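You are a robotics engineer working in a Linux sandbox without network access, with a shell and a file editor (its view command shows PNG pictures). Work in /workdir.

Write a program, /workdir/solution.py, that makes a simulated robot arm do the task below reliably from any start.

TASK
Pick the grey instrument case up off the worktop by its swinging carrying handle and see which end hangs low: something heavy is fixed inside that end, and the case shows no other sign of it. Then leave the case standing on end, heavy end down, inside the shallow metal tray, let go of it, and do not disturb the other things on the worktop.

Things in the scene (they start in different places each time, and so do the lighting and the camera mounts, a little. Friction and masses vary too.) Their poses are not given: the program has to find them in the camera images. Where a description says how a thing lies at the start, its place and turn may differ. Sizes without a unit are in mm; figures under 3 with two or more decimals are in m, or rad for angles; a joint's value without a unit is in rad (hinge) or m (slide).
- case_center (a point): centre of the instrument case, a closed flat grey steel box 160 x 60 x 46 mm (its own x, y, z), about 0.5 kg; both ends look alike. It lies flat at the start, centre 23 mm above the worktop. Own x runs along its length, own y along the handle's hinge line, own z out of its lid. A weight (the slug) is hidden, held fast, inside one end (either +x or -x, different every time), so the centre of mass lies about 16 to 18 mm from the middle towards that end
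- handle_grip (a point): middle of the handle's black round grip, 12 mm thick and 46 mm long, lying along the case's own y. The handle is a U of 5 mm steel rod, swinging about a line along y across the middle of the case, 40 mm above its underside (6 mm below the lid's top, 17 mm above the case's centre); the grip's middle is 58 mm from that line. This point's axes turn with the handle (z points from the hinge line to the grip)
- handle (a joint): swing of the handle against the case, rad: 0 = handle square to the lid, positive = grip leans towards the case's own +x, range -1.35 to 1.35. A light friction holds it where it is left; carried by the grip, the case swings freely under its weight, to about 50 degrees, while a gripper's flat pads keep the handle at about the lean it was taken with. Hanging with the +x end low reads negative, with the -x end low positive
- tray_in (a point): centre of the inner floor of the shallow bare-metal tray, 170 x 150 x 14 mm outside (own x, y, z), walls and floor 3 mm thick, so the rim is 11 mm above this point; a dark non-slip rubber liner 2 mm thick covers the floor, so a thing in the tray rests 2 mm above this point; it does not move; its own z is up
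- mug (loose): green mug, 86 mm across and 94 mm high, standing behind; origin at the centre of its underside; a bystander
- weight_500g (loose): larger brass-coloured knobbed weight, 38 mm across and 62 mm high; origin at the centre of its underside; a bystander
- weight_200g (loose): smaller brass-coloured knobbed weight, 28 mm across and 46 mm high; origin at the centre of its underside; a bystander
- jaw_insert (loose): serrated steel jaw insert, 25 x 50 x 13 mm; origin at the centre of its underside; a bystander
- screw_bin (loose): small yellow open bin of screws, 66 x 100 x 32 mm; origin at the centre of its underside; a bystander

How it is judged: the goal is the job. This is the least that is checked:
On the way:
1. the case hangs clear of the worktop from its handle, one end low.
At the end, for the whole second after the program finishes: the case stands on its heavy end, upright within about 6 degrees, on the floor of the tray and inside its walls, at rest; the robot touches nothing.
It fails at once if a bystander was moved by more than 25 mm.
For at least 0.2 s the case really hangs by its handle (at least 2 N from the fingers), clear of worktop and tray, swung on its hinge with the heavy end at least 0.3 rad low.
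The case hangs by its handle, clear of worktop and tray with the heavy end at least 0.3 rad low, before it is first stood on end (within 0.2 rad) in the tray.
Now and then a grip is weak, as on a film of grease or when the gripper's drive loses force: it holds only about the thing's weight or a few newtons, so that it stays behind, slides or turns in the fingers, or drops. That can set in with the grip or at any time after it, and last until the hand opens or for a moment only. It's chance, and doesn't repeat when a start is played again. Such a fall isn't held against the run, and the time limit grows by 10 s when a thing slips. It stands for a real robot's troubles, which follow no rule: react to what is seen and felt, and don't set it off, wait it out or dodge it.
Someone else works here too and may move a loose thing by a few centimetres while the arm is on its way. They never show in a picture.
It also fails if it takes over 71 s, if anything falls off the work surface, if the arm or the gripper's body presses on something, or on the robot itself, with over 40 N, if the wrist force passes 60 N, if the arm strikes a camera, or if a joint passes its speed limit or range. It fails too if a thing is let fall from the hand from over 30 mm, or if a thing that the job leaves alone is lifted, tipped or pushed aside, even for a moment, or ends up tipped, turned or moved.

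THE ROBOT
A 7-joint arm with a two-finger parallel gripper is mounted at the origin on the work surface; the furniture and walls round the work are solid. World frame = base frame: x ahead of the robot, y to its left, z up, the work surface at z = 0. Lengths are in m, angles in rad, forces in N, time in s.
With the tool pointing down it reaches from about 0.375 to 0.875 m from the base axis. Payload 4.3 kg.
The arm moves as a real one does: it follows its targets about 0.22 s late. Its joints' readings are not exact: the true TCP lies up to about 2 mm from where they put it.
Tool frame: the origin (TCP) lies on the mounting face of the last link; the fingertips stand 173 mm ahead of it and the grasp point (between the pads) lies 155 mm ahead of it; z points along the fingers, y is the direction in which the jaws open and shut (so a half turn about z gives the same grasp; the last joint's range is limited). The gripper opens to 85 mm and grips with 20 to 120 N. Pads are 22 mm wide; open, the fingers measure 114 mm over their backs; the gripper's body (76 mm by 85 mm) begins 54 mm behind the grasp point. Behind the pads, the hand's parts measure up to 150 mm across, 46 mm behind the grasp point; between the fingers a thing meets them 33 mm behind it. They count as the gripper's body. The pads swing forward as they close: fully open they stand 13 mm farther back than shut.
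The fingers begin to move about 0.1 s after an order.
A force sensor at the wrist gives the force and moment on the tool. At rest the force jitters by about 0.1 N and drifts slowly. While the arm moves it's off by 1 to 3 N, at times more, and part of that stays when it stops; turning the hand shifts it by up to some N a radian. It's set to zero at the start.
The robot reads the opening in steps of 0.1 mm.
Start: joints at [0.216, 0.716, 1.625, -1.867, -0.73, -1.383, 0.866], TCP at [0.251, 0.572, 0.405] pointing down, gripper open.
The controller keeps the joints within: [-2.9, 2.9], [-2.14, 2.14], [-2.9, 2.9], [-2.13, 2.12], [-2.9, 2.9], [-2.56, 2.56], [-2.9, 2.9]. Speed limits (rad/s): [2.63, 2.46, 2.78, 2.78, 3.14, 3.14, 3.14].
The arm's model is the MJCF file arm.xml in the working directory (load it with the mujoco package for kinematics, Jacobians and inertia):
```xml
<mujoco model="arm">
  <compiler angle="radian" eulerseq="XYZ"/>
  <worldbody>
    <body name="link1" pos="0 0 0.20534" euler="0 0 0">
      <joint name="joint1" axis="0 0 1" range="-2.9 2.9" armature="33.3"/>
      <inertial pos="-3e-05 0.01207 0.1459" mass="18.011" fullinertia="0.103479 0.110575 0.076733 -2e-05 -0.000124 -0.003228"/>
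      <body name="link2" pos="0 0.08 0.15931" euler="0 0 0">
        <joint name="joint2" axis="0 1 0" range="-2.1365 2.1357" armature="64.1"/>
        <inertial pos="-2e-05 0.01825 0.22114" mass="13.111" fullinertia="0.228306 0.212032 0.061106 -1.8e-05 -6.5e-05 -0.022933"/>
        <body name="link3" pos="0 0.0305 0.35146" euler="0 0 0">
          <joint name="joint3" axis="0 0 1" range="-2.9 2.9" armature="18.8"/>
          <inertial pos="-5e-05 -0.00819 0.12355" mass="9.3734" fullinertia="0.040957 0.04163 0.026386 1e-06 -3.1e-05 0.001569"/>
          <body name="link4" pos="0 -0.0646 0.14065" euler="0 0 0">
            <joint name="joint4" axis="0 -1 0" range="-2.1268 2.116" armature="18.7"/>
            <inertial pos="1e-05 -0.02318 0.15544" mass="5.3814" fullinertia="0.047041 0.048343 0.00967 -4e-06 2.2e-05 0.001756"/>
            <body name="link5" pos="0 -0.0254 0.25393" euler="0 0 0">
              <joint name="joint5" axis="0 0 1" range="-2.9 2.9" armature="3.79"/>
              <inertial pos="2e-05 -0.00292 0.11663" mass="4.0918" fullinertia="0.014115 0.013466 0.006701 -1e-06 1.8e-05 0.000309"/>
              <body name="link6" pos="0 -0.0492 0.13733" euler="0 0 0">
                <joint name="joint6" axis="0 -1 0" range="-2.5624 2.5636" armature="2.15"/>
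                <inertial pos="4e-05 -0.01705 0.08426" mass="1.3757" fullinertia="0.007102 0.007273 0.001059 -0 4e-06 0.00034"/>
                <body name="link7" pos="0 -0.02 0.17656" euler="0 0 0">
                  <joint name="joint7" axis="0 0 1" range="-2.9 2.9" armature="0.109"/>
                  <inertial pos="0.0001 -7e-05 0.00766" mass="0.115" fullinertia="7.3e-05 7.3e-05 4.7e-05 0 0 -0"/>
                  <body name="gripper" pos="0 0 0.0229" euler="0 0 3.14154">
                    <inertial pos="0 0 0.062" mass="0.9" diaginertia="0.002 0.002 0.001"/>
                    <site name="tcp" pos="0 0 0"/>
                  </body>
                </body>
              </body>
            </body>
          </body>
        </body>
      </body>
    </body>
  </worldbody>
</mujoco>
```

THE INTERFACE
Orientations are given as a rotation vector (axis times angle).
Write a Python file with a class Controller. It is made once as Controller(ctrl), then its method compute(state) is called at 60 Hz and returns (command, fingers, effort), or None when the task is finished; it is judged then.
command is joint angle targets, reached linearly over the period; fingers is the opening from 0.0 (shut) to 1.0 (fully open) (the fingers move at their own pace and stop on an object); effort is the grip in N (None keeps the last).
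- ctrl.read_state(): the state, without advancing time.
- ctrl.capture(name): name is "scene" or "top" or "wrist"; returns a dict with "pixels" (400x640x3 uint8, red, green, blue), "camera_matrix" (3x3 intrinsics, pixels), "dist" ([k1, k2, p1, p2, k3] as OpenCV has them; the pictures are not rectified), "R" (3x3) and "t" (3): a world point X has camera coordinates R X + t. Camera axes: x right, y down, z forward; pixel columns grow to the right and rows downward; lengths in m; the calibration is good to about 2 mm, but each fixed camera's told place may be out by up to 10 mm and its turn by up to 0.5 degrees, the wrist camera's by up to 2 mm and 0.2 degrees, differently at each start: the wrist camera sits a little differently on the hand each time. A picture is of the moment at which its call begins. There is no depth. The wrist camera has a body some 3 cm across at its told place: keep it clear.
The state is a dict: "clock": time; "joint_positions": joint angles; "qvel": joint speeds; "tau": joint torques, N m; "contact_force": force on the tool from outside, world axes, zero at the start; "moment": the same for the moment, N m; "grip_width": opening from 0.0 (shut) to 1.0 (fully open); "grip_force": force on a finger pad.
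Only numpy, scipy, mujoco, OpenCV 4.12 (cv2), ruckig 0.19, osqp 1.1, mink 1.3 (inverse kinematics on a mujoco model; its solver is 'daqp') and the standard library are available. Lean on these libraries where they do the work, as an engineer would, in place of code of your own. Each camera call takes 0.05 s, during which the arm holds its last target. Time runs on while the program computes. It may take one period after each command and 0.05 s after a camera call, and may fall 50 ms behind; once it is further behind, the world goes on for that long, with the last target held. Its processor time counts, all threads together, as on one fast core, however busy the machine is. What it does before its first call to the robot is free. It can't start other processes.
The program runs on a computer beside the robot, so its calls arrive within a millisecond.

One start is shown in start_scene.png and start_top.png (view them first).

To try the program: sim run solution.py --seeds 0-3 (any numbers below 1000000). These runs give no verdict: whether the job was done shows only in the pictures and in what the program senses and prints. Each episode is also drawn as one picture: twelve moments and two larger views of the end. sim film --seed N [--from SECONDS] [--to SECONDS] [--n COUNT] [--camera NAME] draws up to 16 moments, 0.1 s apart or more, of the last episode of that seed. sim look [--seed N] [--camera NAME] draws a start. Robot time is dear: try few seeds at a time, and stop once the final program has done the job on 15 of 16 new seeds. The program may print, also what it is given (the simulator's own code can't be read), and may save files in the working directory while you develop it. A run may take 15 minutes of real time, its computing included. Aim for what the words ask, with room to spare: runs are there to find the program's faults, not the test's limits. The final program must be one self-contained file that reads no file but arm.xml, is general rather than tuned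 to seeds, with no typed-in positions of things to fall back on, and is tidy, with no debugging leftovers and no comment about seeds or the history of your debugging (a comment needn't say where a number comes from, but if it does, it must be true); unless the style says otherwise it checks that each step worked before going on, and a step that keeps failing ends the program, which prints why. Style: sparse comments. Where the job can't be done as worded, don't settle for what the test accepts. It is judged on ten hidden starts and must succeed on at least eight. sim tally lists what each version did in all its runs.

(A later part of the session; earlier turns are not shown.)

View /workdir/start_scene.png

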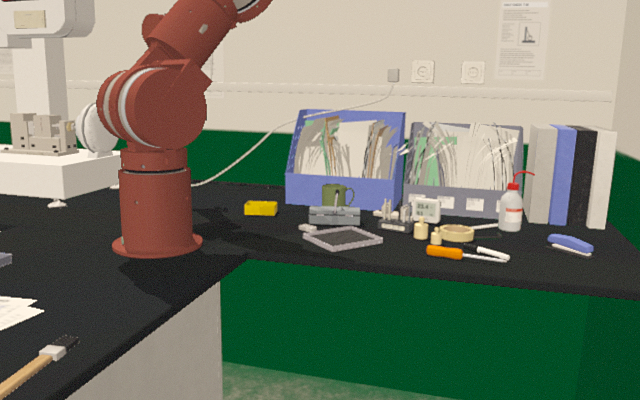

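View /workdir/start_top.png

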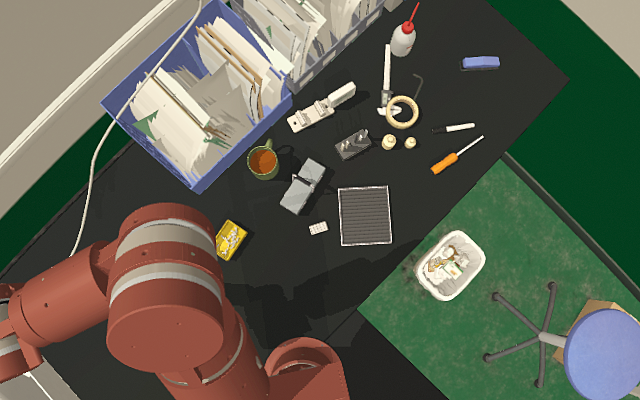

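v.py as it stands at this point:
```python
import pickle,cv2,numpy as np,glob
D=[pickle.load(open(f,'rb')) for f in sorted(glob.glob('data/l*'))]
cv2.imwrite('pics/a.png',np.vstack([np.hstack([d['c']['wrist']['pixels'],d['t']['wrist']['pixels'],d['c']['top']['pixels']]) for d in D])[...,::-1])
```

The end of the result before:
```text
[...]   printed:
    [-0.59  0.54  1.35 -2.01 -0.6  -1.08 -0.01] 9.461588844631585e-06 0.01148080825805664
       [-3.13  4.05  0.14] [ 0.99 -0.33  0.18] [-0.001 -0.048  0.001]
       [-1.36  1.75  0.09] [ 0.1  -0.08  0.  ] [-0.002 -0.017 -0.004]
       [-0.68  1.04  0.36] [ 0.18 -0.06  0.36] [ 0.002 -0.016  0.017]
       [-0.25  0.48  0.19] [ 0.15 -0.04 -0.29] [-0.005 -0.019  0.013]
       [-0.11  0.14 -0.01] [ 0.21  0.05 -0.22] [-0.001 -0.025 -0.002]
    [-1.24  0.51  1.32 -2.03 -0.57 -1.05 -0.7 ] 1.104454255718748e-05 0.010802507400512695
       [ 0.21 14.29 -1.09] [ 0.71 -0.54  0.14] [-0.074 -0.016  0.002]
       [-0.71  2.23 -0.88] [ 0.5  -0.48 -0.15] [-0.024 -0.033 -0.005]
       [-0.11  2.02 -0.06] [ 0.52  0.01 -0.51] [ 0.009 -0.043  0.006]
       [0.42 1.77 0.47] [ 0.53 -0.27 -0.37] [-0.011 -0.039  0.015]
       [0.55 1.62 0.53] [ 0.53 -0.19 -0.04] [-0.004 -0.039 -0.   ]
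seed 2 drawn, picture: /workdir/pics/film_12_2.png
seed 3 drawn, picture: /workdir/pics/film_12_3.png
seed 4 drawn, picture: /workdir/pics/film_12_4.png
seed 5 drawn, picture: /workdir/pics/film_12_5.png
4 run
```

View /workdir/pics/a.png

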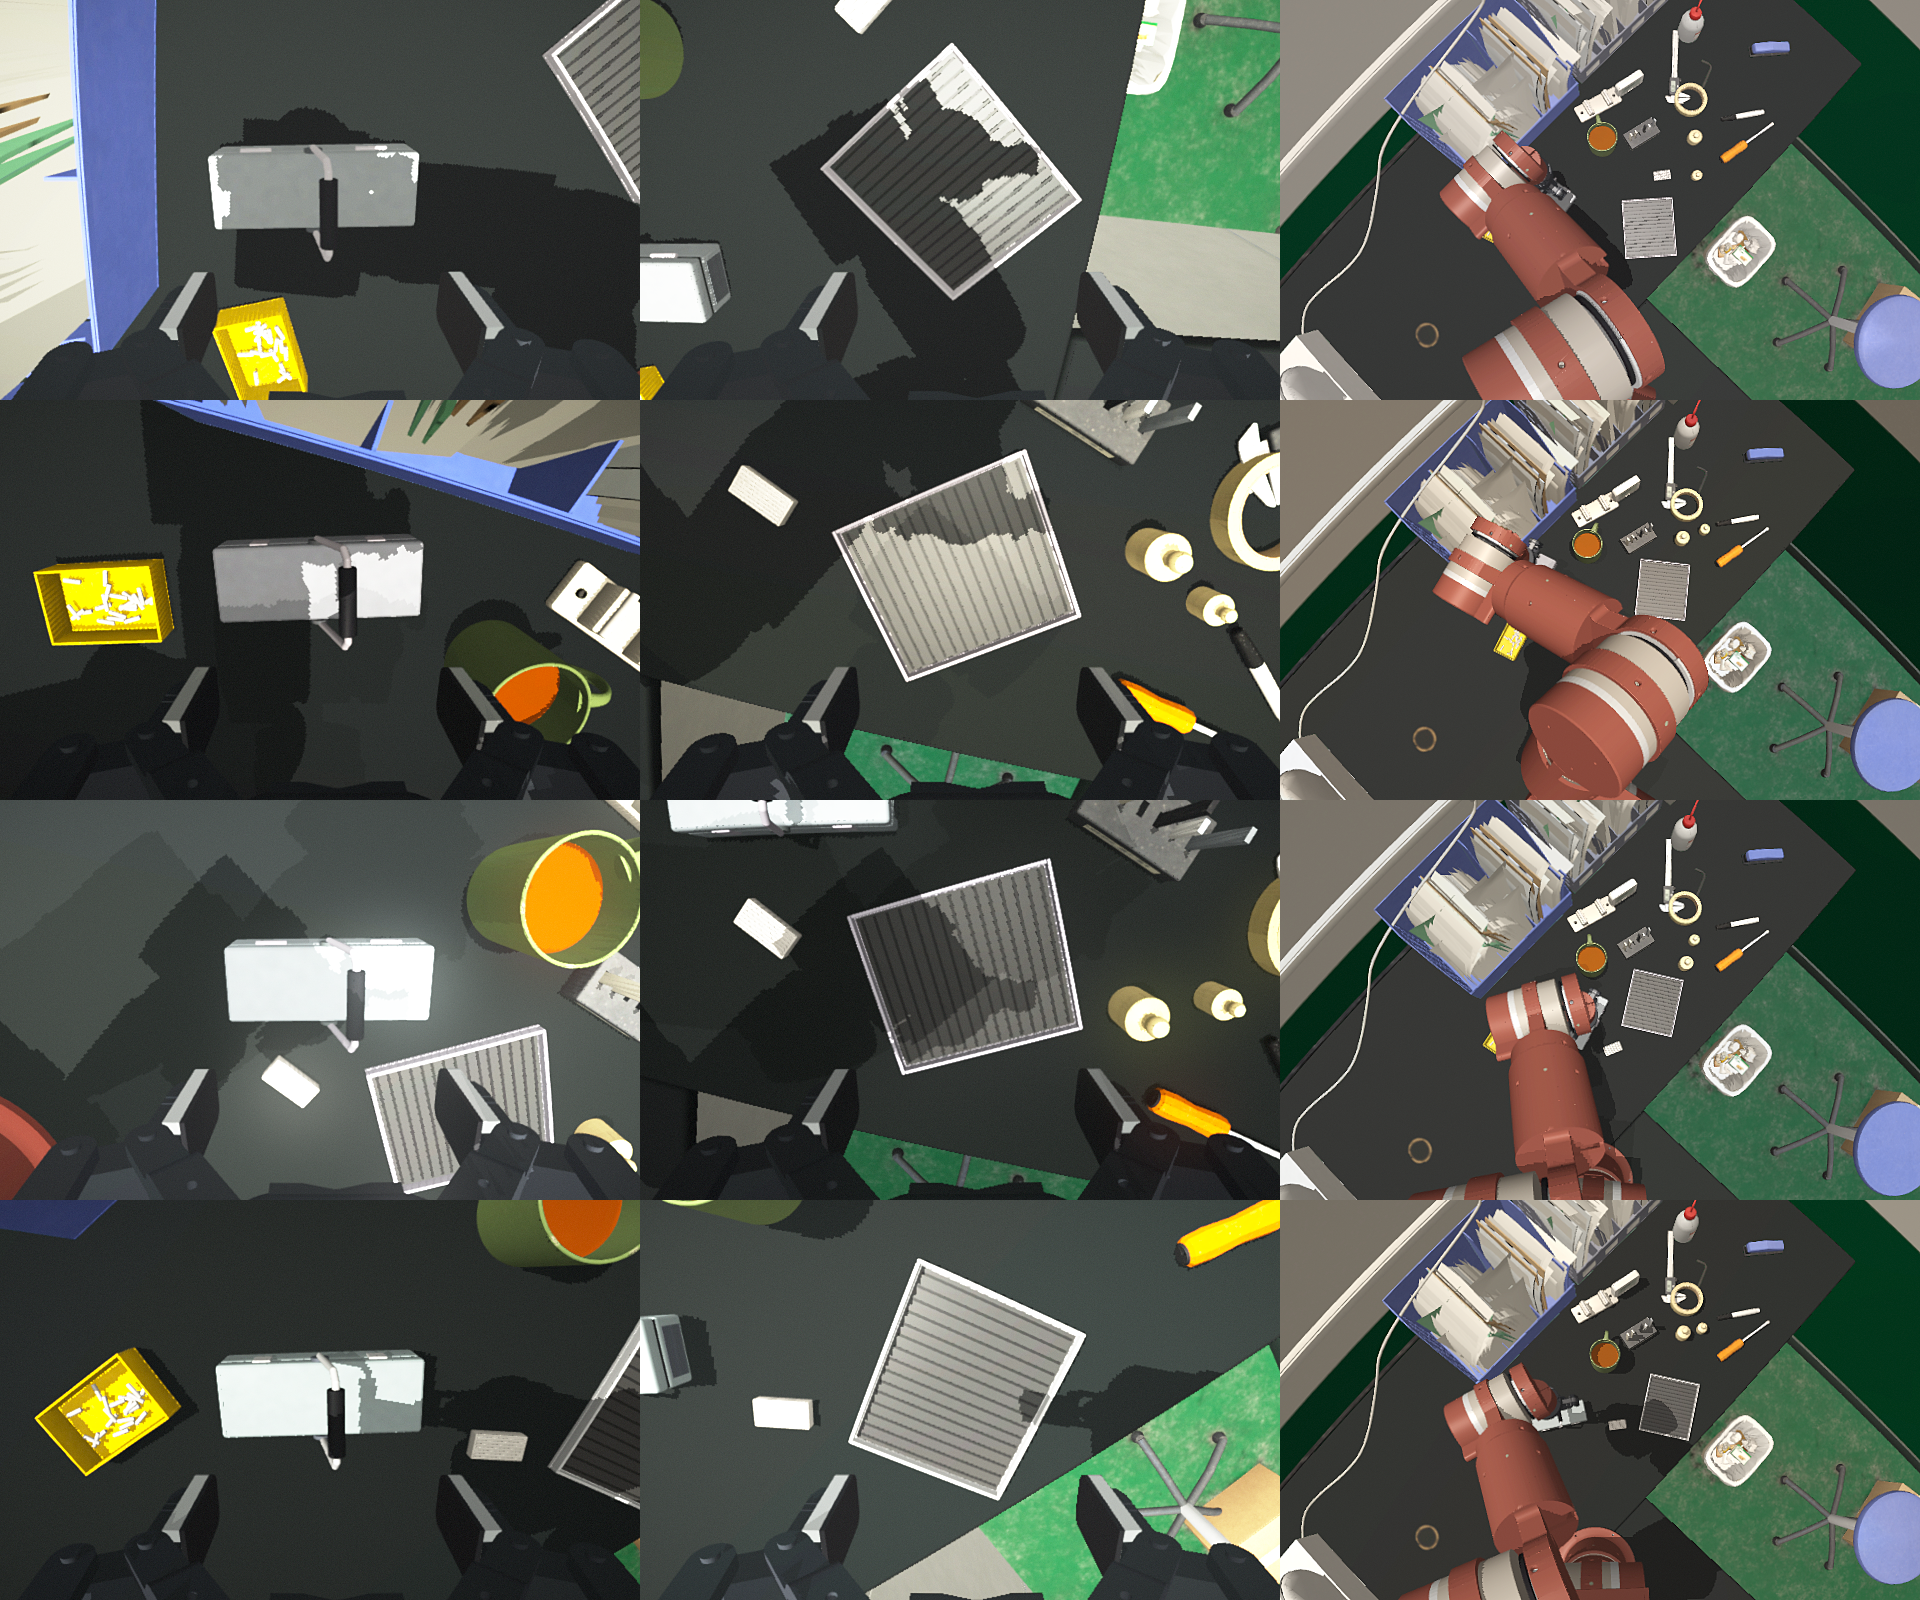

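```bash
cd /workdir; cat > solution.py <<'E'
"""Lift the case by its handle, see which end hangs low, and stand it on that end in the tray.

The low edge of the hanging case is set on the tray's liner and the case is rolled upright
about that edge, still held by the handle.
"""
import cv2
import mink
import mujoco
import numpy as np
from ruckig import InputParameter, Ruckig, Trajectory
from scipy.interpolate import CubicSpline
from scipy.optimize import differential_evolution
from scipy.spatial.transform import Rotation

cv2.setNumThreads(1)
inv, norm = np.linalg.inv, np.linalg.norm
EX, EY, EZ = np.eye(3)

DT = 1 / 60
LAG = 0.22
JOINT_SPEED = np.array([2.63, 2.46, 2.78, 2.78, 3.14, 3.14, 3.14])
STROKE = 0.085
FINGERTIP = 0.173

CASE_HALF = np.array([0.080, 0.030, 0.023])
HINGE_Z = 0.017
HANDLE_LENGTH = 0.058
HANDLE_RANGE = 1.35
GRIP_RADIUS = 0.006
TRAY_HALF = np.array([0.085, 0.075, 0.007])
LINER_TOP = 0.005

GRASP_DEPTH = 0.157
GRIP_FORCE = 80.0
APPROACH_OPENING = 0.044
RELEASE_OPENING = 0.034
TRAVEL_HEIGHT = 0.44
LOOK_HEIGHT = 0.38
LOW_CARRY, HIGH_CARRY = 0.032, 0.115
TOUCH_LEAN, FINAL_LEAN = 0.25, 0.92
MIN_MATCH = 0.35

CELL = 0.003
GRID_X, GRID_Y = np.arange(0.15, 0.95, CELL), np.arange(-0.65, 0.65, CELL)


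class Failure(Exception):
    """The job cannot go on."""


class Retry(Exception):
    """This attempt went wrong and the case has to be taken anew."""


# ---------------------------------------------------------------- geometry

def shift(x=0.0, y=0.0, z=0.0):
    p = np.stack(np.broadcast_arrays(x, y, z), -1)
    T = np.tile(np.eye(4), p.shape[:-1] + (1, 1))
    T[..., :3, 3] = p
    return T


def turn(axis, angle):
    T = np.tile(np.eye(4), np.shape(angle) + (1, 1))
    T[..., :3, :3] = Rotation.from_rotvec(np.multiply.outer(angle, axis)).as_matrix()
    return T


def apply(T, points):
    return points @ np.swapaxes(T[..., :3, :3], -1, -2) + T[..., None, :3, 3]


def wrap(angle):
    return (angle + np.pi) % (2 * np.pi) - np.pi


def heading(T):
    """Yaw of a frame's x axis, read from its y axis so that pitch does not matter."""
    return np.arctan2(-T[0, 1], T[1, 1])


def pitch(T):
    return np.arctan2(-T[2, 0], T[2, 2])


def corners(half):
    return np.array([[x, y, z] for x in (-1, 1) for y in (-1, 1) for z in (-1, 1)]) * half


def handle_on_case(swing):
    return shift(z=HINGE_Z) @ turn(EY, swing) @ shift(z=HANDLE_LENGTH)


def tool_on_handle(depth=GRASP_DEPTH):
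    return shift(z=depth) @ turn((EX + EY) / np.sqrt(2), np.pi)


def lying(x, y, yaw, tilt=0.0, roll=0.0, floor=0.0):
    R = turn(EZ, yaw) @ turn(EY, tilt) @ turn(EX, roll)
    return shift(x, y, floor + np.abs(R[..., 2, :3]) @ CASE_HALF) @ R


def rolled(case, angle):
    """The case turned about the lower edge of its +x end."""
    edge = shift(CASE_HALF[0], 0, -CASE_HALF[2])
    return case @ edge @ turn(EY, angle) @ inv(edge)


def spins(A, B):
    """The short and the long turn about the vertical from tool pose A to tool pose B."""
    short = wrap(np.arctan2(B[1, 0], B[0, 0]) - np.arctan2(A[1, 0], A[0, 0]))
    return short, short - np.copysign(2 * np.pi, short)


def line(A, B, spin=None, bow=(0.0, 0.0), count=None):
    spin = spins(A, B)[0] if spin is None else spin
    a, b = A[:3, 3], B[:3, 3]
    rest = Rotation.from_matrix((turn(EZ, -spin) @ B @ inv(A))[:3, :3]).as_rotvec()
    s = np.linspace(0, 1, count or 5 + int(40 * norm(b - a) + 10 * (abs(spin) + norm(rest))))
    p = a + np.outer(s, b - a) + np.outer(4 * s * (1 - s), [*bow, 0])
    return shift(*p.T) @ turn(EZ, s * spin) @ turn(rest, s) @ shift(*-a) @ A


# ---------------------------------------------------------------- vision

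class View:
    def __init__(self, shot):
        self.rgb = np.asarray(shot["pixels"])
        self.K, self.dist, self.R, self.t = (
            np.array(shot[key], float) for key in ("camera_matrix", "dist", "R", "t"))
        self.shade = np.log(self.rgb.mean(-1, dtype=np.float32) + 15)
        self.hidden = np.zeros(self.shade.shape, np.uint8)
        self.gradients = {}

    @property
    def eye(self):
        return -self.R.T @ self.t

    def project(self, points):
        c = points @ self.R.T + self.t
        depth = np.maximum(c[..., 2], 1e-3)
        x, y = c[..., 0] / depth, c[..., 1] / depth
        r2 = np.minimum(x * x + y * y, 1.5)
        k1, k2, _, _, k3 = self.dist
        radial = 1 + r2 * (k1 + r2 * (k2 + r2 * k3))
        return np.stack([self.K[0, 0] * radial * x + self.K[0, 2],
                         self.K[1, 1] * radial * y + self.K[1, 2]], -1).astype(np.float32)

    def hide(self, points):
        pixels = np.clip(self.project(points), -5000, 5000).astype(np.int32)
        cv2.fillConvexPoly(self.hidden, cv2.convexHull(pixels), 1)

    def gradient(self, blur):
        """Image of (d/du, d/dv, is visible)."""
        if blur not in self.gradients:
            smooth = cv2.GaussianBlur(self.shade, (0, 0), blur)
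            self.gradients[blur] = cv2.merge([
                cv2.Sobel(smooth, cv2.CV_32F, 1, 0, scale=blur / 8),
                cv2.Sobel(smooth, cv2.CV_32F, 0, 1, scale=blur / 8),
                1 - self.hidden.astype(np.float32)])
        return self.gradients[blur]

    def from_above(self, image, height):
        x, y = np.meshgrid(GRID_X, GRID_Y)
        pixels = self.project(np.stack([x, y, np.full_like(x, height)], -1))
        return cv2.remap(image, pixels, None, cv2.INTER_LINEAR)


class Box:
    """Points along the edges of a box, for matching poses to a picture."""

    def __init__(self, half):
        self.half = half
        rows = []
        for k in range(3):
            along, u, v = np.roll(np.eye(3), -k, 0)
            for a, b in ((u, v), (u, -v), (-u, v), (-u, -v)):
                for s in np.linspace(-0.85, 0.85, int(half[k] / 0.0072)):
                    rows.append(((a + b + s * along) * half, along, a, b))
        self.points, self.along, *self.faces = np.swapaxes(rows, 0, 1)

    def match(self, view, poses, blur):
        """How well the picture's edges bear out each pose, from 0 to 1."""
        rays = (view.eye - poses[:, None, :3, 3]) @ poses[:, :3, :3] - self.points
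        a, b = (np.einsum("npk,pk->np", rays, face) / norm(rays, axis=-1) for face in self.faces)
        outline = (a > 0) != (b > 0)
        weight = np.where(outline, 1.0, np.clip(2 * np.minimum(a, b), 0, 0.5))
        pixels = view.project(apply(poses, self.points))
        tu, tv = np.moveaxis(view.project(apply(poses, self.points + 1e-3 * self.along)) - pixels, -1, 0)
        iu, iv = np.moveaxis(view.project(poses[:, None, :3, 3]) - pixels, -1, 0)
        gu, gv, visible = cv2.split(cv2.remap(view.gradient(blur), pixels, None, cv2.INTER_LINEAR))
        size = np.hypot(gu, gv)
        inward = np.sign(iu * tv - iv * tu) * (gu * tv - gv * tu) / (size * np.hypot(tu, tv) + 1e-9)
        response = size / (size + 0.08) * np.square(np.square(np.square(inward)))
        response *= np.where(outline & (inward < 0), 0.5, 1.0)
        seen = weight * visible
        return (response * seen).sum(1) / np.maximum(seen.sum(1), 0.6 * weight.sum(1))

    def fit(self, views, model, centre, span, samples=2000):
        """Parameters of model within centre +- span that match best, and their match."""
        low, high = np.subtract(centre, span), np.add(centre, span)
        rng = np.random.default_rng(0)

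        def cost(params, blur):
            return -np.mean([self.match(view, model(*params), blur) for view in views], 0)

        crowd = rng.uniform(low, high, (samples, len(low)))
        crowd = crowd[np.argsort(cost(crowd.T, 4.0))[:50]]
        for blur, rounds, strategy in ((3.0, 12, "rand1bin"), (1.2, 35, "randtobest1bin")):
            result = differential_evolution(
                cost, list(zip(low, high)), args=(blur,), init=crowd, maxiter=rounds, strategy=strategy,
                mutation=(0.4, 0.9), recombination=0.9, tol=0.002, seed=rng, polish=False,
                vectorized=True, updating="deferred")
            crowd = result.population
        return result.x, -result.fun


CASE, TRAY = Box(CASE_HALF), Box(TRAY_HALF)


def tray_at(x, y, yaw):
    return shift(x, y, TRAY_HALF[2]) @ turn(EZ, yaw)


def find_from_above(view, half):
    """(x, y, yaw) and match of the best bright rectangle of this size anywhere in reach."""
    shade = cv2.GaussianBlur(view.from_above(view.shade, 2 * half[2]), (0, 0), 0.8)
    slope = np.stack(np.gradient(shade)[::-1], -1)
    slope /= norm(slope, axis=-1, keepdims=True) + 0.06
    rows, cols = shade.shape
    pad = int(norm(half) / CELL) + 2
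    best, found = -1.0, None
    for yaw in np.arange(0, np.pi, np.pi / 60):
        axes = turn(EZ, yaw)[:2, :2].T.astype(np.float32)
        sides = []
        for k in (0, 1):
            across = np.pad(slope[..., 0] * axes[k, 0] + slope[..., 1] * axes[k, 1], pad)
            across *= np.abs(across)
            spread = np.outer(np.linspace(-0.85, 0.85, 8), half[1 - k] * axes[1 - k])
            for side in (-1, 1):
                cells = np.rint((side * half[k] * axes[k] + spread) / CELL).astype(int) + pad
                sides.append(-side * sum(across[j:j + rows, i:i + cols] for i, j in cells) / len(cells))
        _, score, _, (i, j) = cv2.minMaxLoc(0.7 * np.mean(sides, 0) + 0.3 * np.min(sides, 0))
        if score > best:
            best, found = score, np.array([GRID_X[i], GRID_Y[j], yaw])
    return found, best


def find_swing(view, case):
    """Swing of the handle, from its black grip against the lid; None if it is not seen."""
    swings = np.linspace(-HANDLE_RANGE, HANDLE_RANGE, 271)
    axis = apply(case @ handle_on_case(swings), np.outer(np.linspace(-0.021, 0.021, 12), EY))
    side = np.cross(axis - view.eye, case[:3, 1])
    side *= GRIP_RADIUS / norm(side, axis=-1, keepdims=True)
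    shade = cv2.GaussianBlur(view.shade, (0, 0), 1.5)
    out1, in1, in2, out2 = (cv2.remap(shade, view.project(axis + k * side), None, cv2.INTER_LINEAR)
                            for k in (-1.35, -0.65, 0.65, 1.35))
    contrast = (np.minimum(out1, out2) - np.maximum(in1, in2)).mean(1)
    return swings[contrast.argmax()] if contrast.max() > 0.12 else None


class Clutter:
    """Map of what stands on the worktop, from the top camera."""

    def __init__(self):
        self.taken = np.zeros((len(GRID_Y), len(GRID_X)), bool)
        self.rgb = np.zeros(self.taken.shape + (3,), np.uint8)
        self.gaps = {}

    def add(self, view, ignore):
        hidden = view.from_above(view.hidden, 0.01) > 0
        for pose, half in ignore:
            view.hide(apply(pose, corners(half + [0.012, 0.016, 0.003])))
        rgb = view.from_above(view.rgb, 0.01)
        value = rgb.max(-1)
        worktop = np.clip(cv2.medianBlur(value, 81), 50, 95)
        taken = (value > worktop + 32) | (np.ptp(rgb, axis=-1) > 24)
        taken &= view.from_above(view.hidden, 0.01) == 0
        self.taken[~hidden], self.rgb[~hidden] = taken[~hidden], rgb[~hidden]

    def classify(self):
        solid = cv2.morphologyEx(self.taken.astype(np.uint8), cv2.MORPH_OPEN, np.ones((3, 3)))
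        red, green, blue = cv2.split(self.rgb.astype(np.int16))
        _, labels, stats, _ = cv2.connectedComponentsWithStats(solid & (green > np.maximum(red, blue) + 12))
        floor = (stats[:, cv2.CC_STAT_AREA] * CELL ** 2 > 0.02)[labels] & (labels > 0)
        _, labels, stats, _ = cv2.connectedComponentsWithStats(solid)
        area = stats[:, cv2.CC_STAT_AREA]
        chroma = np.bincount(labels.ravel(), np.ptp(self.rgb, axis=-1).ravel()) / area
        # A small colourless patch is the jaw insert, which the carried case clears.
        raised = (solid > 0) & ~((area * CELL ** 2 < 0.0022) & (chroma < 28))[labels]
        for name, mask in (("any", solid > 0), ("raised", raised & ~floor)):
            self.gaps[name] = CELL * cv2.distanceTransform((~mask).astype(np.uint8), cv2.DIST_L2, 5)

    def gap(self, kind, points):
        i = np.clip(np.searchsorted(GRID_X, points[..., 0]), 0, len(GRID_X) - 1)
        j = np.clip(np.searchsorted(GRID_Y, points[..., 1]), 0, len(GRID_Y) - 1)
        return self.gaps[kind][j, i]


# ---------------------------------------------------------------- motion

class Arm:
    def __init__(self):
        model = mujoco.MjModel.from_xml_path("arm.xml")
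        self.config = mink.Configuration(model)
        self.tool = mink.FrameTask("tcp", "site", position_cost=1.0, orientation_cost=0.3)
        elbow = mink.PostureTask(model, cost=2e-3 * np.eye(7)[2], gain=0.03)
        elbow.set_target(0.8 * np.eye(7)[2])
        self.tasks = [self.tool, elbow]
        self.limits = [mink.ConfigurationLimit(model, min_distance_from_limits=0.04)]

    def pose(self, q):
        self.config.update(q)
        return self.config.get_transform_frame_to_world("tcp", "site").as_matrix()

    def links(self, q):
        self.config.update(q)
        return self.config.data.xpos.copy()

    def solve(self, T, q):
        self.config.update(q)
        self.tool.set_target(mink.SE3.from_matrix(T))
        for _ in range(3):
            step = mink.solve_ik(self.config, self.tasks, 1.0, "daqp", damping=2e-6, limits=self.limits)
            self.config.integrate_inplace(step, 1.0)
        return self.config.q if norm(self.tool.compute_error(self.config)) < 1e-3 else None

    def plan(self, poses, q):
        """Joint positions along the tool poses, the first of which is at q; None if out of reach."""
        path = [q]
        for T in poses[1:]:
            q = self.solve(T, q)
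            if q is None or np.abs(q - path[-1]).max() > 0.5:
                return None
            path.append(q)
        return np.array(path)

    def nudge(self, q, offset):
        """Joint positions with the tool moved by a small offset."""
        R = self.pose(q)[:3, :3]
        J = self.config.get_frame_jacobian("tcp", "site")
        return q + np.linalg.pinv(J) @ np.r_[R.T @ offset, 0, 0, 0]


def profile(length, ramp):
    """Progress per control period along a path that takes `length` seconds at full speed."""
    goal, trajectory = InputParameter(1), Trajectory(1)
    goal.current_position, goal.target_position = [0.0], [length]
    goal.max_velocity, goal.max_acceleration, goal.max_jerk = [1.0], [1 / ramp], [4 / ramp ** 2]
    Ruckig(1).calculate(goal, trajectory)
    times = np.minimum(np.arange(DT, trajectory.duration + DT, DT), trajectory.duration)
    return [trajectory.at_time(t)[0][0] for t in times]


# ---------------------------------------------------------------- the job

class Controller:
    def __init__(self, ctrl):
        self.ctrl = ctrl
        self.arm = Arm()
        self.clutter = Clutter()
        self.camera_error = {}
        self.state = ctrl.read_state()
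        self.q = np.array(self.state["joint_positions"])
        self.force = np.zeros(3)
        self.opening, self.effort = STROKE, GRIP_FORCE
        self.tray = self.case = self.wrist_eye = None
        self.swing = 0.0
        self.holding = self.disturbed = self.raising = False
        # Once the case has hung its +x end is the heavy one; this is the half turn that makes it so.
        self.flip = np.eye(4)
        self.script = self.run()

    def compute(self, state):
        self.state = state
        self.force += 0.4 * (np.asarray(state["contact_force"]) - self.force)
        try:
            next(self.script)
        except StopIteration:
            return None
        except (Failure, Retry) as why:
            print(f"Giving up: {why}")
            return None
        return self.q, self.opening / STROKE, self.effort

    @property
    def target(self):
        return self.arm.pose(self.q)

    @property
    def tool(self):
        return self.arm.pose(self.state["joint_positions"])

    @property
    def width(self):
        return self.state["grip_width"] * STROKE

    def run(self):
        yield from self.survey()
        for _ in range(5):
            try:
                yield from self.take_handle()
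                yield from self.lift()
                yield from self.carry()
                yield from self.stand_up()
            except Retry as why:
                print(f"Attempt broken off at {self.state['clock']:.1f} s: {why}")
                yield from self.put_down()
            yield from self.let_go()
            if self.raising and self.stands_in_tray():
                print("The case stands on its heavy end in the tray.")
                return
            self.raising = False
        raise Failure("five attempts did not stand the case in the tray")

    # ------------------------------------------------------------ moving

    def tick(self):
        yield
        if self.holding and self.width < GRIP_RADIUS:
            self.holding = False
            raise Retry("the handle slipped out of the fingers")

    def wait(self, seconds):
        for _ in range(round(seconds / DT)):
            yield from self.tick()

    def follow(self, poses, speed=0.3, spin_rate=1.8, ramp=0.35, limit=18.0, settle=0.4):
        path = self.arm.plan(poses, self.q)
        if path is None:
            raise Retry("a move is out of reach")
        turns = Rotation.from_matrix(poses[:, :3, :3])
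        steps = np.max([norm(np.diff(poses[:, :3, 3], axis=0), axis=1) / speed,
                        (turns[1:] * turns[:-1].inv()).magnitude() / spin_rate,
                        (np.abs(np.diff(path, axis=0)) / (0.6 * JOINT_SPEED)).max(1)], 0)
        knots = np.r_[0, np.cumsum(steps + 1e-4)]
        before = self.force.copy()
        sent = [self.q] * round(1.5 * LAG / DT)
        for q in CubicSpline(knots, path)(profile(knots[-1], ramp)):
            self.q = q
            sent = sent[1:] + [q]
            yield from self.tick()
            if norm(self.force - before) > limit:
                for self.q in reversed(sent):
                    yield
                raise Retry("the hand met resistance")
        yield from self.wait(settle)

    def move(self, goal, **options):
        yield from self.follow(line(self.target, goal), **options)

    def swing_to(self, *goals, **options):
        """Move to the first goal, turning whichever way leaves the later ones in reach."""
        start = self.target
        later = [line(a, b) for a, b in zip(goals, goals[1:])]
        for spin in spins(start, goals[0]):
            poses = line(start, goals[0], spin)
            if self.arm.plan(np.concatenate([poses, *later]), self.q) is not None:
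                yield from self.follow(poses, **options)
                return True
        return False

    def set_fingers(self, opening, effort=GRIP_FORCE):
        self.opening, self.effort = opening, effort
        yield from self.wait(0.2)
        for _ in range(20):
            before = self.width
            yield from self.wait(0.1)
            if abs(self.width - before) < 3e-4:
                return

    # ------------------------------------------------------------ looking

    def look(self, name):
        self.state = self.ctrl.read_state()
        view = View(self.ctrl.capture(name))
        view.t += view.R @ self.camera_error.get(name, np.zeros(3))
        tool = self.tool
        if name == "wrist":
            self.wrist_eye = apply(inv(tool), view.eye[None])
            for side in (-1, 1):
                pad = shift(0, side * (self.width / 2 + 0.005), 0.148)
                joint = shift(0, side * (self.width / 2 + 0.016), 0.124)
                knuckle = shift(0, side * 0.035, 0.095)
                view.hide(apply(tool @ pad, corners([0.014, 0.009, 0.027])))
                view.hide(np.r_[apply(tool @ joint, corners([0.022, 0.018, 0.010])),
                                apply(tool @ knuckle, corners([0.024, 0.037, 0.012]))])
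        elif name == "top":
            ring = turn(EZ, np.arange(12) * np.pi / 6)[:, :3, 0]
            chain = np.r_[self.arm.links(self.state["joint_positions"]), apply(tool, 0.24 * EZ[None])]
            for a, b in zip(chain, chain[1:]):
                view.hide(np.r_[a + 0.115 * ring, b + 0.115 * ring])
        return view

    def survey(self):
        """Find the tray and the case, and align the fixed cameras with the wrist camera on the tray."""
        views = {name: self.look(name) for name in ("top", "scene")}
        guess, match = find_from_above(views["top"], TRAY_HALF)
        if match < MIN_MATCH:
            raise Failure("no tray in the top picture")
        bearing = np.arctan2(guess[1], guess[0])
        above = shift(*guess[:2], TRAVEL_HEIGHT) @ turn(EZ, bearing - np.pi / 2) @ tool_on_handle(0.0)
        yield from self.move(above, speed=0.45, ramp=0.45, settle=0.5)
        found, match = TRAY.fit([self.look("wrist")], tray_at, guess, [0.03, 0.03, 0.1], 800)
        if match < MIN_MATCH:
            raise Failure("the wrist camera does not confirm the tray")
        self.tray = tray_at(*found)
        for name, view in views.items():
            def displaced(u, v, axes=view.R[:2]):
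                return shift(*axes.T @ [u, v]) @ self.tray
            error, _ = TRAY.fit([view], displaced, [0, 0], [0.03, 0.03], 300)
            self.camera_error[name] = error @ view.R[:2]
            view.t[:2] += error
        for view in (views["top"], self.look("top")):
            guess, match = find_from_above(view, CASE_HALF)
            if match > 0.45 or self.case is None:
                self.case = lying(*guess)
            self.clutter.add(view, [(self.tray, TRAY_HALF), (self.case, CASE_HALF)])
        self.clutter.classify()

    def see_lying(self, reach, twist):
        """Update the pose of the lying case and its handle; returns how far the grip was off."""
        before = (self.case @ handle_on_case(self.swing))[:3, 3]
        wrist = self.look("wrist")
        guess = [*self.case[:2, 3], heading(self.case)]
        if self.disturbed:
            # After a fall it may rest partly on the tray's rim.
            found, _ = CASE.fit([wrist, self.look("scene")], lying, [*guess, 0, 0, 0.006],
                                [reach, reach, twist, 0.15, 0.2, 0.007], 8000)
            found, match = CASE.fit([wrist], lying, [*found[:3], 0, 0, 0.006],
                                    [0.006, 0.006, 0.06, 0.2, 0.3, 0.008])
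        else:
            found, match = CASE.fit([wrist], lying, guess, [reach, reach, twist], 3000)
        swing = find_swing(wrist, lying(*found))
        if match < MIN_MATCH or swing is None:
            return None
        self.case, self.swing = lying(*found), swing
        return norm((self.case @ handle_on_case(swing))[:3, 3] - before)

    def see_held(self, expected, spread):
        """Update the pose of the held case, allowing for a handle that slid or turned in the pads."""
        view = self.look("wrist")
        grip = self.tool @ inv(tool_on_handle()) @ self.flip

        def held(tilt, lean, x, y, z, roll):
            swing = pitch(grip) + lean - tilt
            return grip @ shift(x, y, z) @ turn(EX, roll) @ turn(EY, lean) @ inv(handle_on_case(swing))

        centre = [expected, 0, 0, 0, 0, 0]
        found, match = CASE.fit([view], held, centre, [spread, 0.08, 0.003, 0.005, 0.004, 0.02])
        loose, loose_match = CASE.fit([view], held, centre, [spread, 0.5, 0.003, 0.012, 0.018, 0.1], 5000)
        if loose_match > match + 0.03:
            found, match = loose, loose_match
        if match < 0.7 * MIN_MATCH:
            raise Retry("the case is not seen in the hand")
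        self.case, self.swing = held(*found), pitch(grip) + found[1] - found[0]

    def stands_in_tray(self):
        def standing(x, y, yaw):
            return shift(x, y, LINER_TOP + CASE_HALF[0]) @ turn(EZ, yaw) @ turn(EY, np.pi / 2)

        upright = rolled(self.case, np.pi / 2 - pitch(self.case))
        found, match = CASE.fit([self.look("wrist")], standing, [*upright[:2, 3], heading(upright)],
                                [0.025, 0.025, 0.25])
        outline = apply(inv(self.tray) @ standing(*found), corners(CASE_HALF))[:, :2]
        return match > 0.8 * MIN_MATCH and (np.abs(outline) < TRAY_HALF[:2] - 0.003).all()

    # ------------------------------------------------------------ taking the handle

    def hover_over_case(self):
        """Go above the case, with the wrist camera on a side where it has room."""
        yaw, options = heading(self.case), []
        for case in (lying(*self.case[:2, 3], yaw), lying(*self.case[:2, 3], yaw + np.pi)):
            grasp = case @ handle_on_case(0.0) @ tool_on_handle()
            room = self.clutter.gap("raised", apply(grasp, self.wrist_eye))[0]
            outward = grasp[:2, 0] @ grasp[:2, 3]
            options.append((min(room, 0.04) + 0.002 * outward, case, grasp))
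        for _, case, grasp in sorted(options, key=lambda option: -option[0]):
            if (yield from self.swing_to(shift(z=LOOK_HEIGHT - grasp[2, 3]) @ grasp, grasp)):
                self.case = case
                return
        raise Failure("the case is out of reach")

    def locate_case(self):
        self.opening = STROKE
        yield from self.hover_over_case()
        if self.see_lying(0.06, 0.6) is not None:
            return
        aside = turn(EZ, -0.8) @ shift(z=0.1) @ self.target
        yield from self.move(aside, speed=0.45)
        self.case = lying(*find_from_above(self.look("top"), CASE_HALF)[0])
        yield from self.hover_over_case()
        if self.see_lying(0.03, 0.3) is None:
            raise Failure("the case is not found lying with its handle up")

    def grasp_pose(self):
        """Along the handle if that is near upright, else square to the lid with the tips clear of it."""
        handle = self.case @ handle_on_case(self.swing)
        if abs(self.swing) < 0.45:
            return handle @ tool_on_handle()
        above_lid = handle_on_case(self.swing)[2, 3] - CASE_HALF[2]
        return handle @ turn(EY, -self.swing) @ tool_on_handle(max(GRASP_DEPTH, FINGERTIP + 0.002 - above_lid))

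    def take_handle(self):
        self.flip = np.eye(4)
        yield from self.locate_case()
        for _ in range(6):
            self.opening = APPROACH_OPENING
            yield from self.move(self.grasp_pose() @ shift(z=-0.045), speed=0.2)
            moved = self.see_lying(0.05, 0.5)
            if moved is None:
                raise Retry("the case is no longer under the hand")
            if moved > 0.008:
                continue
            yield from self.move(self.grasp_pose(), speed=0.07, ramp=0.2, limit=8.0)
            if abs(self.swing) >= 0.45:
                yield from self.right_handle()
            else:
                moved = self.see_lying(0.04, 0.4)
                if moved is not None and moved < 0.006:
                    break
            yield from self.move(self.target @ shift(z=-0.045), speed=0.15, settle=0.0)
        else:
            raise Retry("the fingers could not be placed round the handle")
        yield from self.set_fingers(0.0)
        if abs(self.width - 2 * GRIP_RADIUS) > 0.004:
            raise Retry("the fingers did not close on the grip")
        self.holding = self.disturbed = True
        yield from self.follow(self.about_hinge(-self.swing), speed=0.15, ramp=0.25, settle=0.0)

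    def about_hinge(self, angle):
        hinge = self.case @ shift(z=HINGE_Z)
        return hinge @ turn(EY, np.linspace(0, angle, 8)) @ inv(hinge) @ self.target

    def right_handle(self):
        """Ease a low handle up from the lid, then guide it upright between loose fingers."""
        yield from self.set_fingers(0.0, 20.0)
        eased = np.copysign(0.3, self.swing)
        yield from self.follow(self.about_hinge(-eased), speed=0.15, ramp=0.2, settle=0.2)
        yield from self.set_fingers(2 * GRIP_RADIUS + 0.006)
        swing = self.swing - eased
        depth = (inv(self.target) @ self.case @ handle_on_case(swing))[2, 3]
        s = np.linspace(1, 0, 12)
        poses = (self.case @ handle_on_case(s * swing) @ turn(EY, -s * self.swing)
                 @ tool_on_handle(GRASP_DEPTH + s ** 3 * (depth - GRASP_DEPTH)))
        yield from self.follow(poses, speed=0.06, spin_rate=0.4, ramp=0.2, settle=0.2)
        self.swing = 0.0
        yield from self.set_fingers(APPROACH_OPENING)

    # ------------------------------------------------------------ carrying

    def lift(self):
        hang = HANDLE_LENGTH + np.hypot(CASE_HALF[0], CASE_HALF[2] + HINGE_Z)
        rise = LOW_CARRY + hang + GRASP_DEPTH - self.target[2, 3]
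        yield from self.move(shift(z=rise) @ self.target, speed=0.05, settle=0.6)
        self.see_held(0.0, 1.2)
        for _ in range(4):
            before = pitch(self.case)
            yield from self.tick()
            self.see_held(0.0, 1.2)
            if abs(pitch(self.case) - before) < 0.1:
                break
        else:
            raise Retry("the hanging case does not come to rest")
        if abs(pitch(self.case)) < 0.4 or self.lowest() < 0.008:
            raise Retry("the case does not hang clear with one end low")
        if pitch(self.case) < 0:
            self.flip = turn(EZ, np.pi)
            self.case, self.swing = self.case @ self.flip, -self.swing

    def lowest(self):
        return apply(self.case, corners(CASE_HALF))[:, 2].min()

    def roll_path(self, case, swing, tool, tilt, lean):
        """Tool poses that roll the case on its low edge to this tilt, the tool ending at this lean."""
        hold = inv(case @ handle_on_case(swing)) @ tool
        roll = tilt - pitch(case)
        fold = lean - pitch(tool @ inv(tool_on_handle()) @ self.flip) - roll
        s = np.linspace(0, 1, 16)
        return rolled(case, s * roll) @ handle_on_case(swing + s * fold) @ hold

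    def placements(self):
        """(cost, tool poses of the roll) for each way the standing case could face."""
        tilt = pitch(self.case)
        for yaw in np.arange(0, 2 * np.pi, np.pi / 12):
            ground = shift(*self.tray[:2, 3], LINER_TOP) @ turn(EZ, yaw)
            case = rolled(ground @ shift(z=CASE_HALF[0]) @ turn(EY, np.pi / 2), tilt - np.pi / 2)
            tool = case @ handle_on_case(TOUCH_LEAN - tilt) @ self.flip @ tool_on_handle()
            poses = self.roll_path(case, TOUCH_LEAN - tilt, tool, np.pi / 2, FINAL_LEAN)
            wrist = poses[-1] @ shift(z=-0.27)
            if norm(wrist[:2, 3]) < 0.42:
                continue
            under_hand = self.clutter.gap("raised", apply(ground, np.outer(np.linspace(0.1, 0.3, 8), EX)))
            behind = self.clutter.gap("any", apply(ground, np.outer(np.linspace(-0.17, -0.1, 4), EX)))
            cost = 6 * np.mean(np.maximum(1 - under_hand / 0.09, 0)) + np.maximum(1 - behind.min() / 0.05, 0)
            yield cost, poses

    def carry(self):
        self.clutter.add(self.look("top"), [(self.tray, TRAY_HALF)])
        self.clutter.classify()
        start = self.target
        in_hand = inv(self.tool) @ self.case
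        body = np.r_[apply(in_hand, CASE.points), self.wrist_eye + 0.015 * EX]
        routes = []
        for cost, roll in sorted(self.placements(), key=lambda option: option[0])[:8]:
            goal = shift(z=LOW_CARRY - LINER_TOP) @ roll[0]
            side = np.cross(EZ, goal[:3, 3] - start[:3, 3])[:2]
            for spin in spins(start, goal):
                for bow in np.linspace(-0.12, 0.12, 9):
                    poses = line(start, goal, spin, bow * side / norm(side), 50)
                    swept = apply(poses, body)
                    gap, any_gap = (self.clutter.gap(kind, swept).min(1) for kind in ("raised", "any"))
                    tight = gap.min() < min(0.015, gap[0] - 0.004)
                    crowding = (12 * np.mean(np.maximum(1 - gap / 0.06, 0) ** 2)
                                + np.mean(np.maximum(1 - any_gap / 0.03, 0)))
                    routes.append((cost + crowding + 10 * tight + 0.25 * abs(spin) + 3 * abs(bow),
                                   tight, poses, roll))
        for _, tight, poses, roll in sorted(routes, key=lambda route: route[0]):
            legs = [poses]
            if tight:
                high = shift(z=HIGH_CARRY - LOW_CARRY) @ poses
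                legs = [line(start, high[0]), high, line(high[-1], poses[-1])]
            rest = [line(poses[-1], roll[0]), roll, line(roll[-1], roll[-1] @ shift(z=-0.07))]
            path = self.arm.plan(np.concatenate(legs + rest), self.q)
            if path is not None and np.abs(np.diff(path[-sum(map(len, rest)):], axis=0)).max() < 0.15:
                break
        else:
            raise Retry("no way into the tray is in reach")
        try:
            for poses in legs:
                yield from self.follow(poses, speed=0.16, spin_rate=1.1, ramp=0.6)
        finally:
            self.case = self.tool @ in_hand

    # ------------------------------------------------------------ setting down

    def touch_down(self, floor):
        """Lower the case until its low edge bears; returns the force felt while it hung."""
        gap = self.lowest() - floor
        if gap > 0.008:
            yield from self.move(shift(z=0.006 - gap) @ self.target, speed=0.04, ramp=0.25, limit=6.0)
        hanging = self.force.copy()
        start, speed = self.q, 0.006
        for depth in np.arange(0, 0.02, speed * DT):
            self.q = self.arm.nudge(start, -depth * EZ)
            yield from self.tick()
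            if self.force[2] - hanging[2] > 2.0:
                self.q = self.arm.nudge(start, (0.5 * LAG * speed - depth) * EZ)
                return hanging
        raise Retry("the case did not meet the ground")

    def roll(self, tilt, lean, hanging):
        """Roll the case on its low edge, giving way so that the edge carries about its weight."""
        poses = self.roll_path(self.case, self.swing, self.target, tilt, lean)
        path = self.arm.plan(poses, self.q)
        if path is None:
            raise Retry("the roll is out of reach")
        start, angle = self.case, tilt - pitch(self.case)
        length = max(abs(angle) / 0.22, 0.5)
        spline = CubicSpline(np.linspace(0, length, len(path)), path)
        give = 0.0
        for t in profile(length, 0.6) + [length] * 25:
            self.case = rolled(start, angle * t / length)
            load = self.force[2] - hanging[2]
            give = np.clip(give + 4e-4 * np.clip(load - 5.0, -5, 15) * DT, -0.004, 0.012)
            self.q = self.arm.nudge(spline(t), give * EZ)
            yield from self.tick()
            if norm(self.force - hanging) > 30:
                raise Retry("the case jammed while it was rolled")

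    def set_edge_down(self, floor):
        in_hand = inv(self.tool) @ self.case
        hanging = yield from self.touch_down(floor)
        self.case = self.target @ in_hand
        return hanging

    def stand_up(self):
        yield from self.wait(0.3)
        self.see_held(0.85, 0.35)
        hanging = yield from self.set_edge_down(LINER_TOP)
        self.raising = True
        for _ in range(3):
            yield from self.roll(np.pi / 2, FINAL_LEAN, hanging)
            self.see_held(1.25, 0.5)
            if abs(pitch(self.case) - np.pi / 2) < 0.12:
                return
        raise Retry("the case does not come upright")

    def put_down(self):
        """Lay the case flat if it is still held with an end raised."""
        try:
            yield from self.wait(0.4)
            if not self.holding:
                return
            self.see_held(0.0, 1.7)
            if pitch(self.case) < 0:
                self.flip = self.flip @ turn(EZ, np.pi)
                self.case, self.swing = self.case @ turn(EZ, np.pi), -self.swing
            hanging = self.force - 4.0 * EZ
            if self.lowest() > LINER_TOP + 0.004:
                hanging = yield from self.set_edge_down(LINER_TOP)
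            if 0.2 < pitch(self.case) < 1.35:
                yield from self.roll(0.12, 0.0, hanging)
        except Retry as why:
            if self.holding and pitch(self.case) > 0.35:
                raise Failure(f"the case cannot be put down: {why}") from None

    def let_go(self):
        self.holding = False
        yield from self.set_fingers(max(self.opening, RELEASE_OPENING))
        if self.width < RELEASE_OPENING - 0.005:
            raise Failure("the fingers do not open")
        yield from self.move(self.target @ shift(z=-0.07), speed=0.1)
E
cat > dev_tail.py <<'E'

import pickle, time, os
_C = Controller
_fit = Box.fit
LOG = {'fits': [], 'tr': [], 'maps': []}
def fit(self, views, model, centre, span, samples=2000):
    t = time.process_time(); x, m = _fit(self, views, model, centre, span, samples)
    print(f"{CUR.state['clock']:5.1f} {model.__name__} {np.round(x,3).tolist()} m={m:.2f} cpu={time.process_time()-t:.2f}")
    LOG['fits'].append(dict(t=CUR.state['clock'], name=model.__name__, half=self.half, pose=model(*x), m=m, tool=CUR.tool, flip=CUR.flip, centre=centre, span=span,
        views=[dict(pixels=v.rgb, camera_matrix=v.K, dist=v.dist, R=v.R, t=v.t.copy(), hidden=v.hidden.copy()) for v in views]))
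    return x, m
Box.fit = fit
_fs = find_swing
def find_swing(v, c):
    s = _fs(v, c); print('      swing', s if s is None else round(s,2)); LOG['fits'][-1]['swing'] = s; return s
class Controller(_C):
    def __init__(s, c):
        global CUR
        CUR = s; super().__init__(c); s.inj = 0; s.t0 = {}
    def phase(s):
        g, n = s.script, []
        while g is not None and hasattr(g,'gi_code'): n.append(g.gi_code.co_name); g = g.gi_yieldfrom
        return '/'.join(n[1:])
    def follow(s, poses, **k):
        if k.get('spin_rate') == 1.1: LOG['maps'].append((dict(s.clutter.gaps), s.clutter.rgb.copy(), poses))
        yield from super().follow(poses, **k)
    def compute(s, st):
        r = super().compute(st); ph = s.phase()
        LOG['tr'].append((st['clock'], ph, *st['contact_force'], st['grip_width']*85, st['grip_force'], s.tool[2,3], s.target[2,3], *st['joint_positions']))
        #INJECT
        if r is None:
            k = '%03d%03d' % (s.tray[0,3]*1000, abs(s.tray[1,3])*1000) if s.tray is not None else 'x'
            print('log', k, np.round(s.q,2)); pickle.dump(LOG, open(f'data/r{k}.pkl', 'wb'))
        return r
E
cat > show.py <<'E'
import sys,pickle
from solution import *
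L=pickle.load(open(f'data/r{sys.argv[1]}.pkl','rb'));ims=[]
t0,t1=(float(sys.argv[2]),float(sys.argv[3])) if len(sys.argv)>2 else (0,99)
for f in L['fits']:
    if f['name']=='displaced' or not t0<=f['t']<=t1: continue
    s=f['views'][-1];v=View(s);im=v.rgb.copy()
    cv2.drawContours(im,cv2.findContours(s['hidden'],0,1)[0],-1,(0,120,255),1)
    c=v.project(apply(f['pose'],corners(f['half'])))
    for i in range(8):
        for b in (1,2,4):
            if not i&b: cv2.line(im,tuple((c[i]*16).astype(int).tolist()),tuple((c[i|b]*16).astype(int).tolist()),(255,0,0),1,cv2.LINE_AA,4)
    if f.get('swing') is not None:
        c=v.project(apply(f['pose']@handle_on_case(f['swing']),np.outer([-.023,.023],EY))).round().astype(int).tolist();cv2.line(im,c[0],c[1],(0,255,0),1)
    cv2.putText(im,f"{f['t']:.1f} {f['name']} {f['m']:.2f}",(5,20),0,.6,(255,255,0),2);ims.append(im)
for g,rgb,p in L['maps']:
    im=rgb.copy();im[g['any']==0]=(0,0,255);im[g['raised']==0]=(255,0,0)
    for T in p: 
        x=(T@shift(z=.21))[:2,3];cv2.circle(im,(int((x[0]-GRID_X[0])/CELL),int((x[1]-GRID_Y[0])/CELL)),1,(0,255,0))
    ims.append(cv2.resize(np.ascontiguousarray(im.transpose(1,0,2)[::-1,::-1]),(640,400)))
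while len(ims)%3: ims.append(ims[0]*0)
cv2.imwrite('pics/a.png',np.vstack([np.hstack(ims[i:i+3]) for i in range(0,len(ims),3)])[...,::-1])
E
cat > tr.py <<'E'
import sys,pickle,numpy as np
L=pickle.load(open(f'data/r{sys.argv[1]}.pkl','rb'))
for r in L['tr'][::int(sys.argv[4])]:
    if float(sys.argv[2])<=r[0]<=float(sys.argv[3]): print('%.2f %-40s F %5.1f %5.1f %5.1f w %.1f g %.0f z %.4f %.4f'%(r[0],r[1][:40],*r[2:9]))
E
cat solution.py dev_tail.py > dev.py; time sim run dev.py --seeds 0
```

```text
seed 0: stopped at 20.83 s: the force at the wrist passed 60 N (20.83 s, 2.58 s of it while the program computed)
  peaks (forces smoothed over 0.04 s; joint_speed as a share of its limit): {'wrist_N': 60.26, 'joint_speed': 0.6}
  printed:
      3.5 tray_at [0.482, -0.253, 2.85] m=0.85 cpu=0.16
      3.5 displaced [0.003, -0.005] m=0.80 cpu=0.12
      3.5 displaced [0.005, -0.008] m=0.65 cpu=0.17
      7.5 lying [0.555, 0.087, 1.148] m=0.71 cpu=0.18
          swing -0.03
      8.8 lying [0.554, 0.087, 1.148] m=0.65 cpu=0.22
          swing -0.03
     10.2 lying [0.555, 0.087, 1.149] m=0.55 cpu=0.21
          swing -0.03
    Attempt broken off at 11.7 s: the hand met resistance
     12.1 held [-0.014, 0.01, 0.003, 0.0, -0.003, -0.014] m=0.68 cpu=0.13
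     12.1 held [-0.019, -0.017, 0.001, 0.0, -0.003, -0.013] m=0.68 cpu=0.53
     15.4 lying [0.552, 0.085, 1.139, 0.0, -0.014, -0.001] m=0.54 cpu=0.83
     15.4 lying [0.553, 0.085, 1.142, -0.001, -0.006, -0.002] m=0.74 cpu=0.10
          swing -0.02
     17.3 lying [0.552, 0.085, 1.141, -0.0, -0.01, -0.001] m=0.51 cpu=1.02
     17.3 lying [0.553, 0.085, 1.139, -0.0, -0.01, -0.002] m=0.70 cpu=0.10
          swing -0.02
     19.3 lying [0.549, 0.082, 1.142, -0.021, -0.021, 0.003] m=0.43 cpu=0.81
     19.3 lying [0.553, 0.085, 1.139, -0.0, -0.006, -0.002] m=0.66 cpu=0.12
          swing -0.02
seed 0 drawn, picture: /workdir/pics/film_13_0.png
1 run

real	0m43.510s
user	0m0.029s
sys	0m0.015s
```

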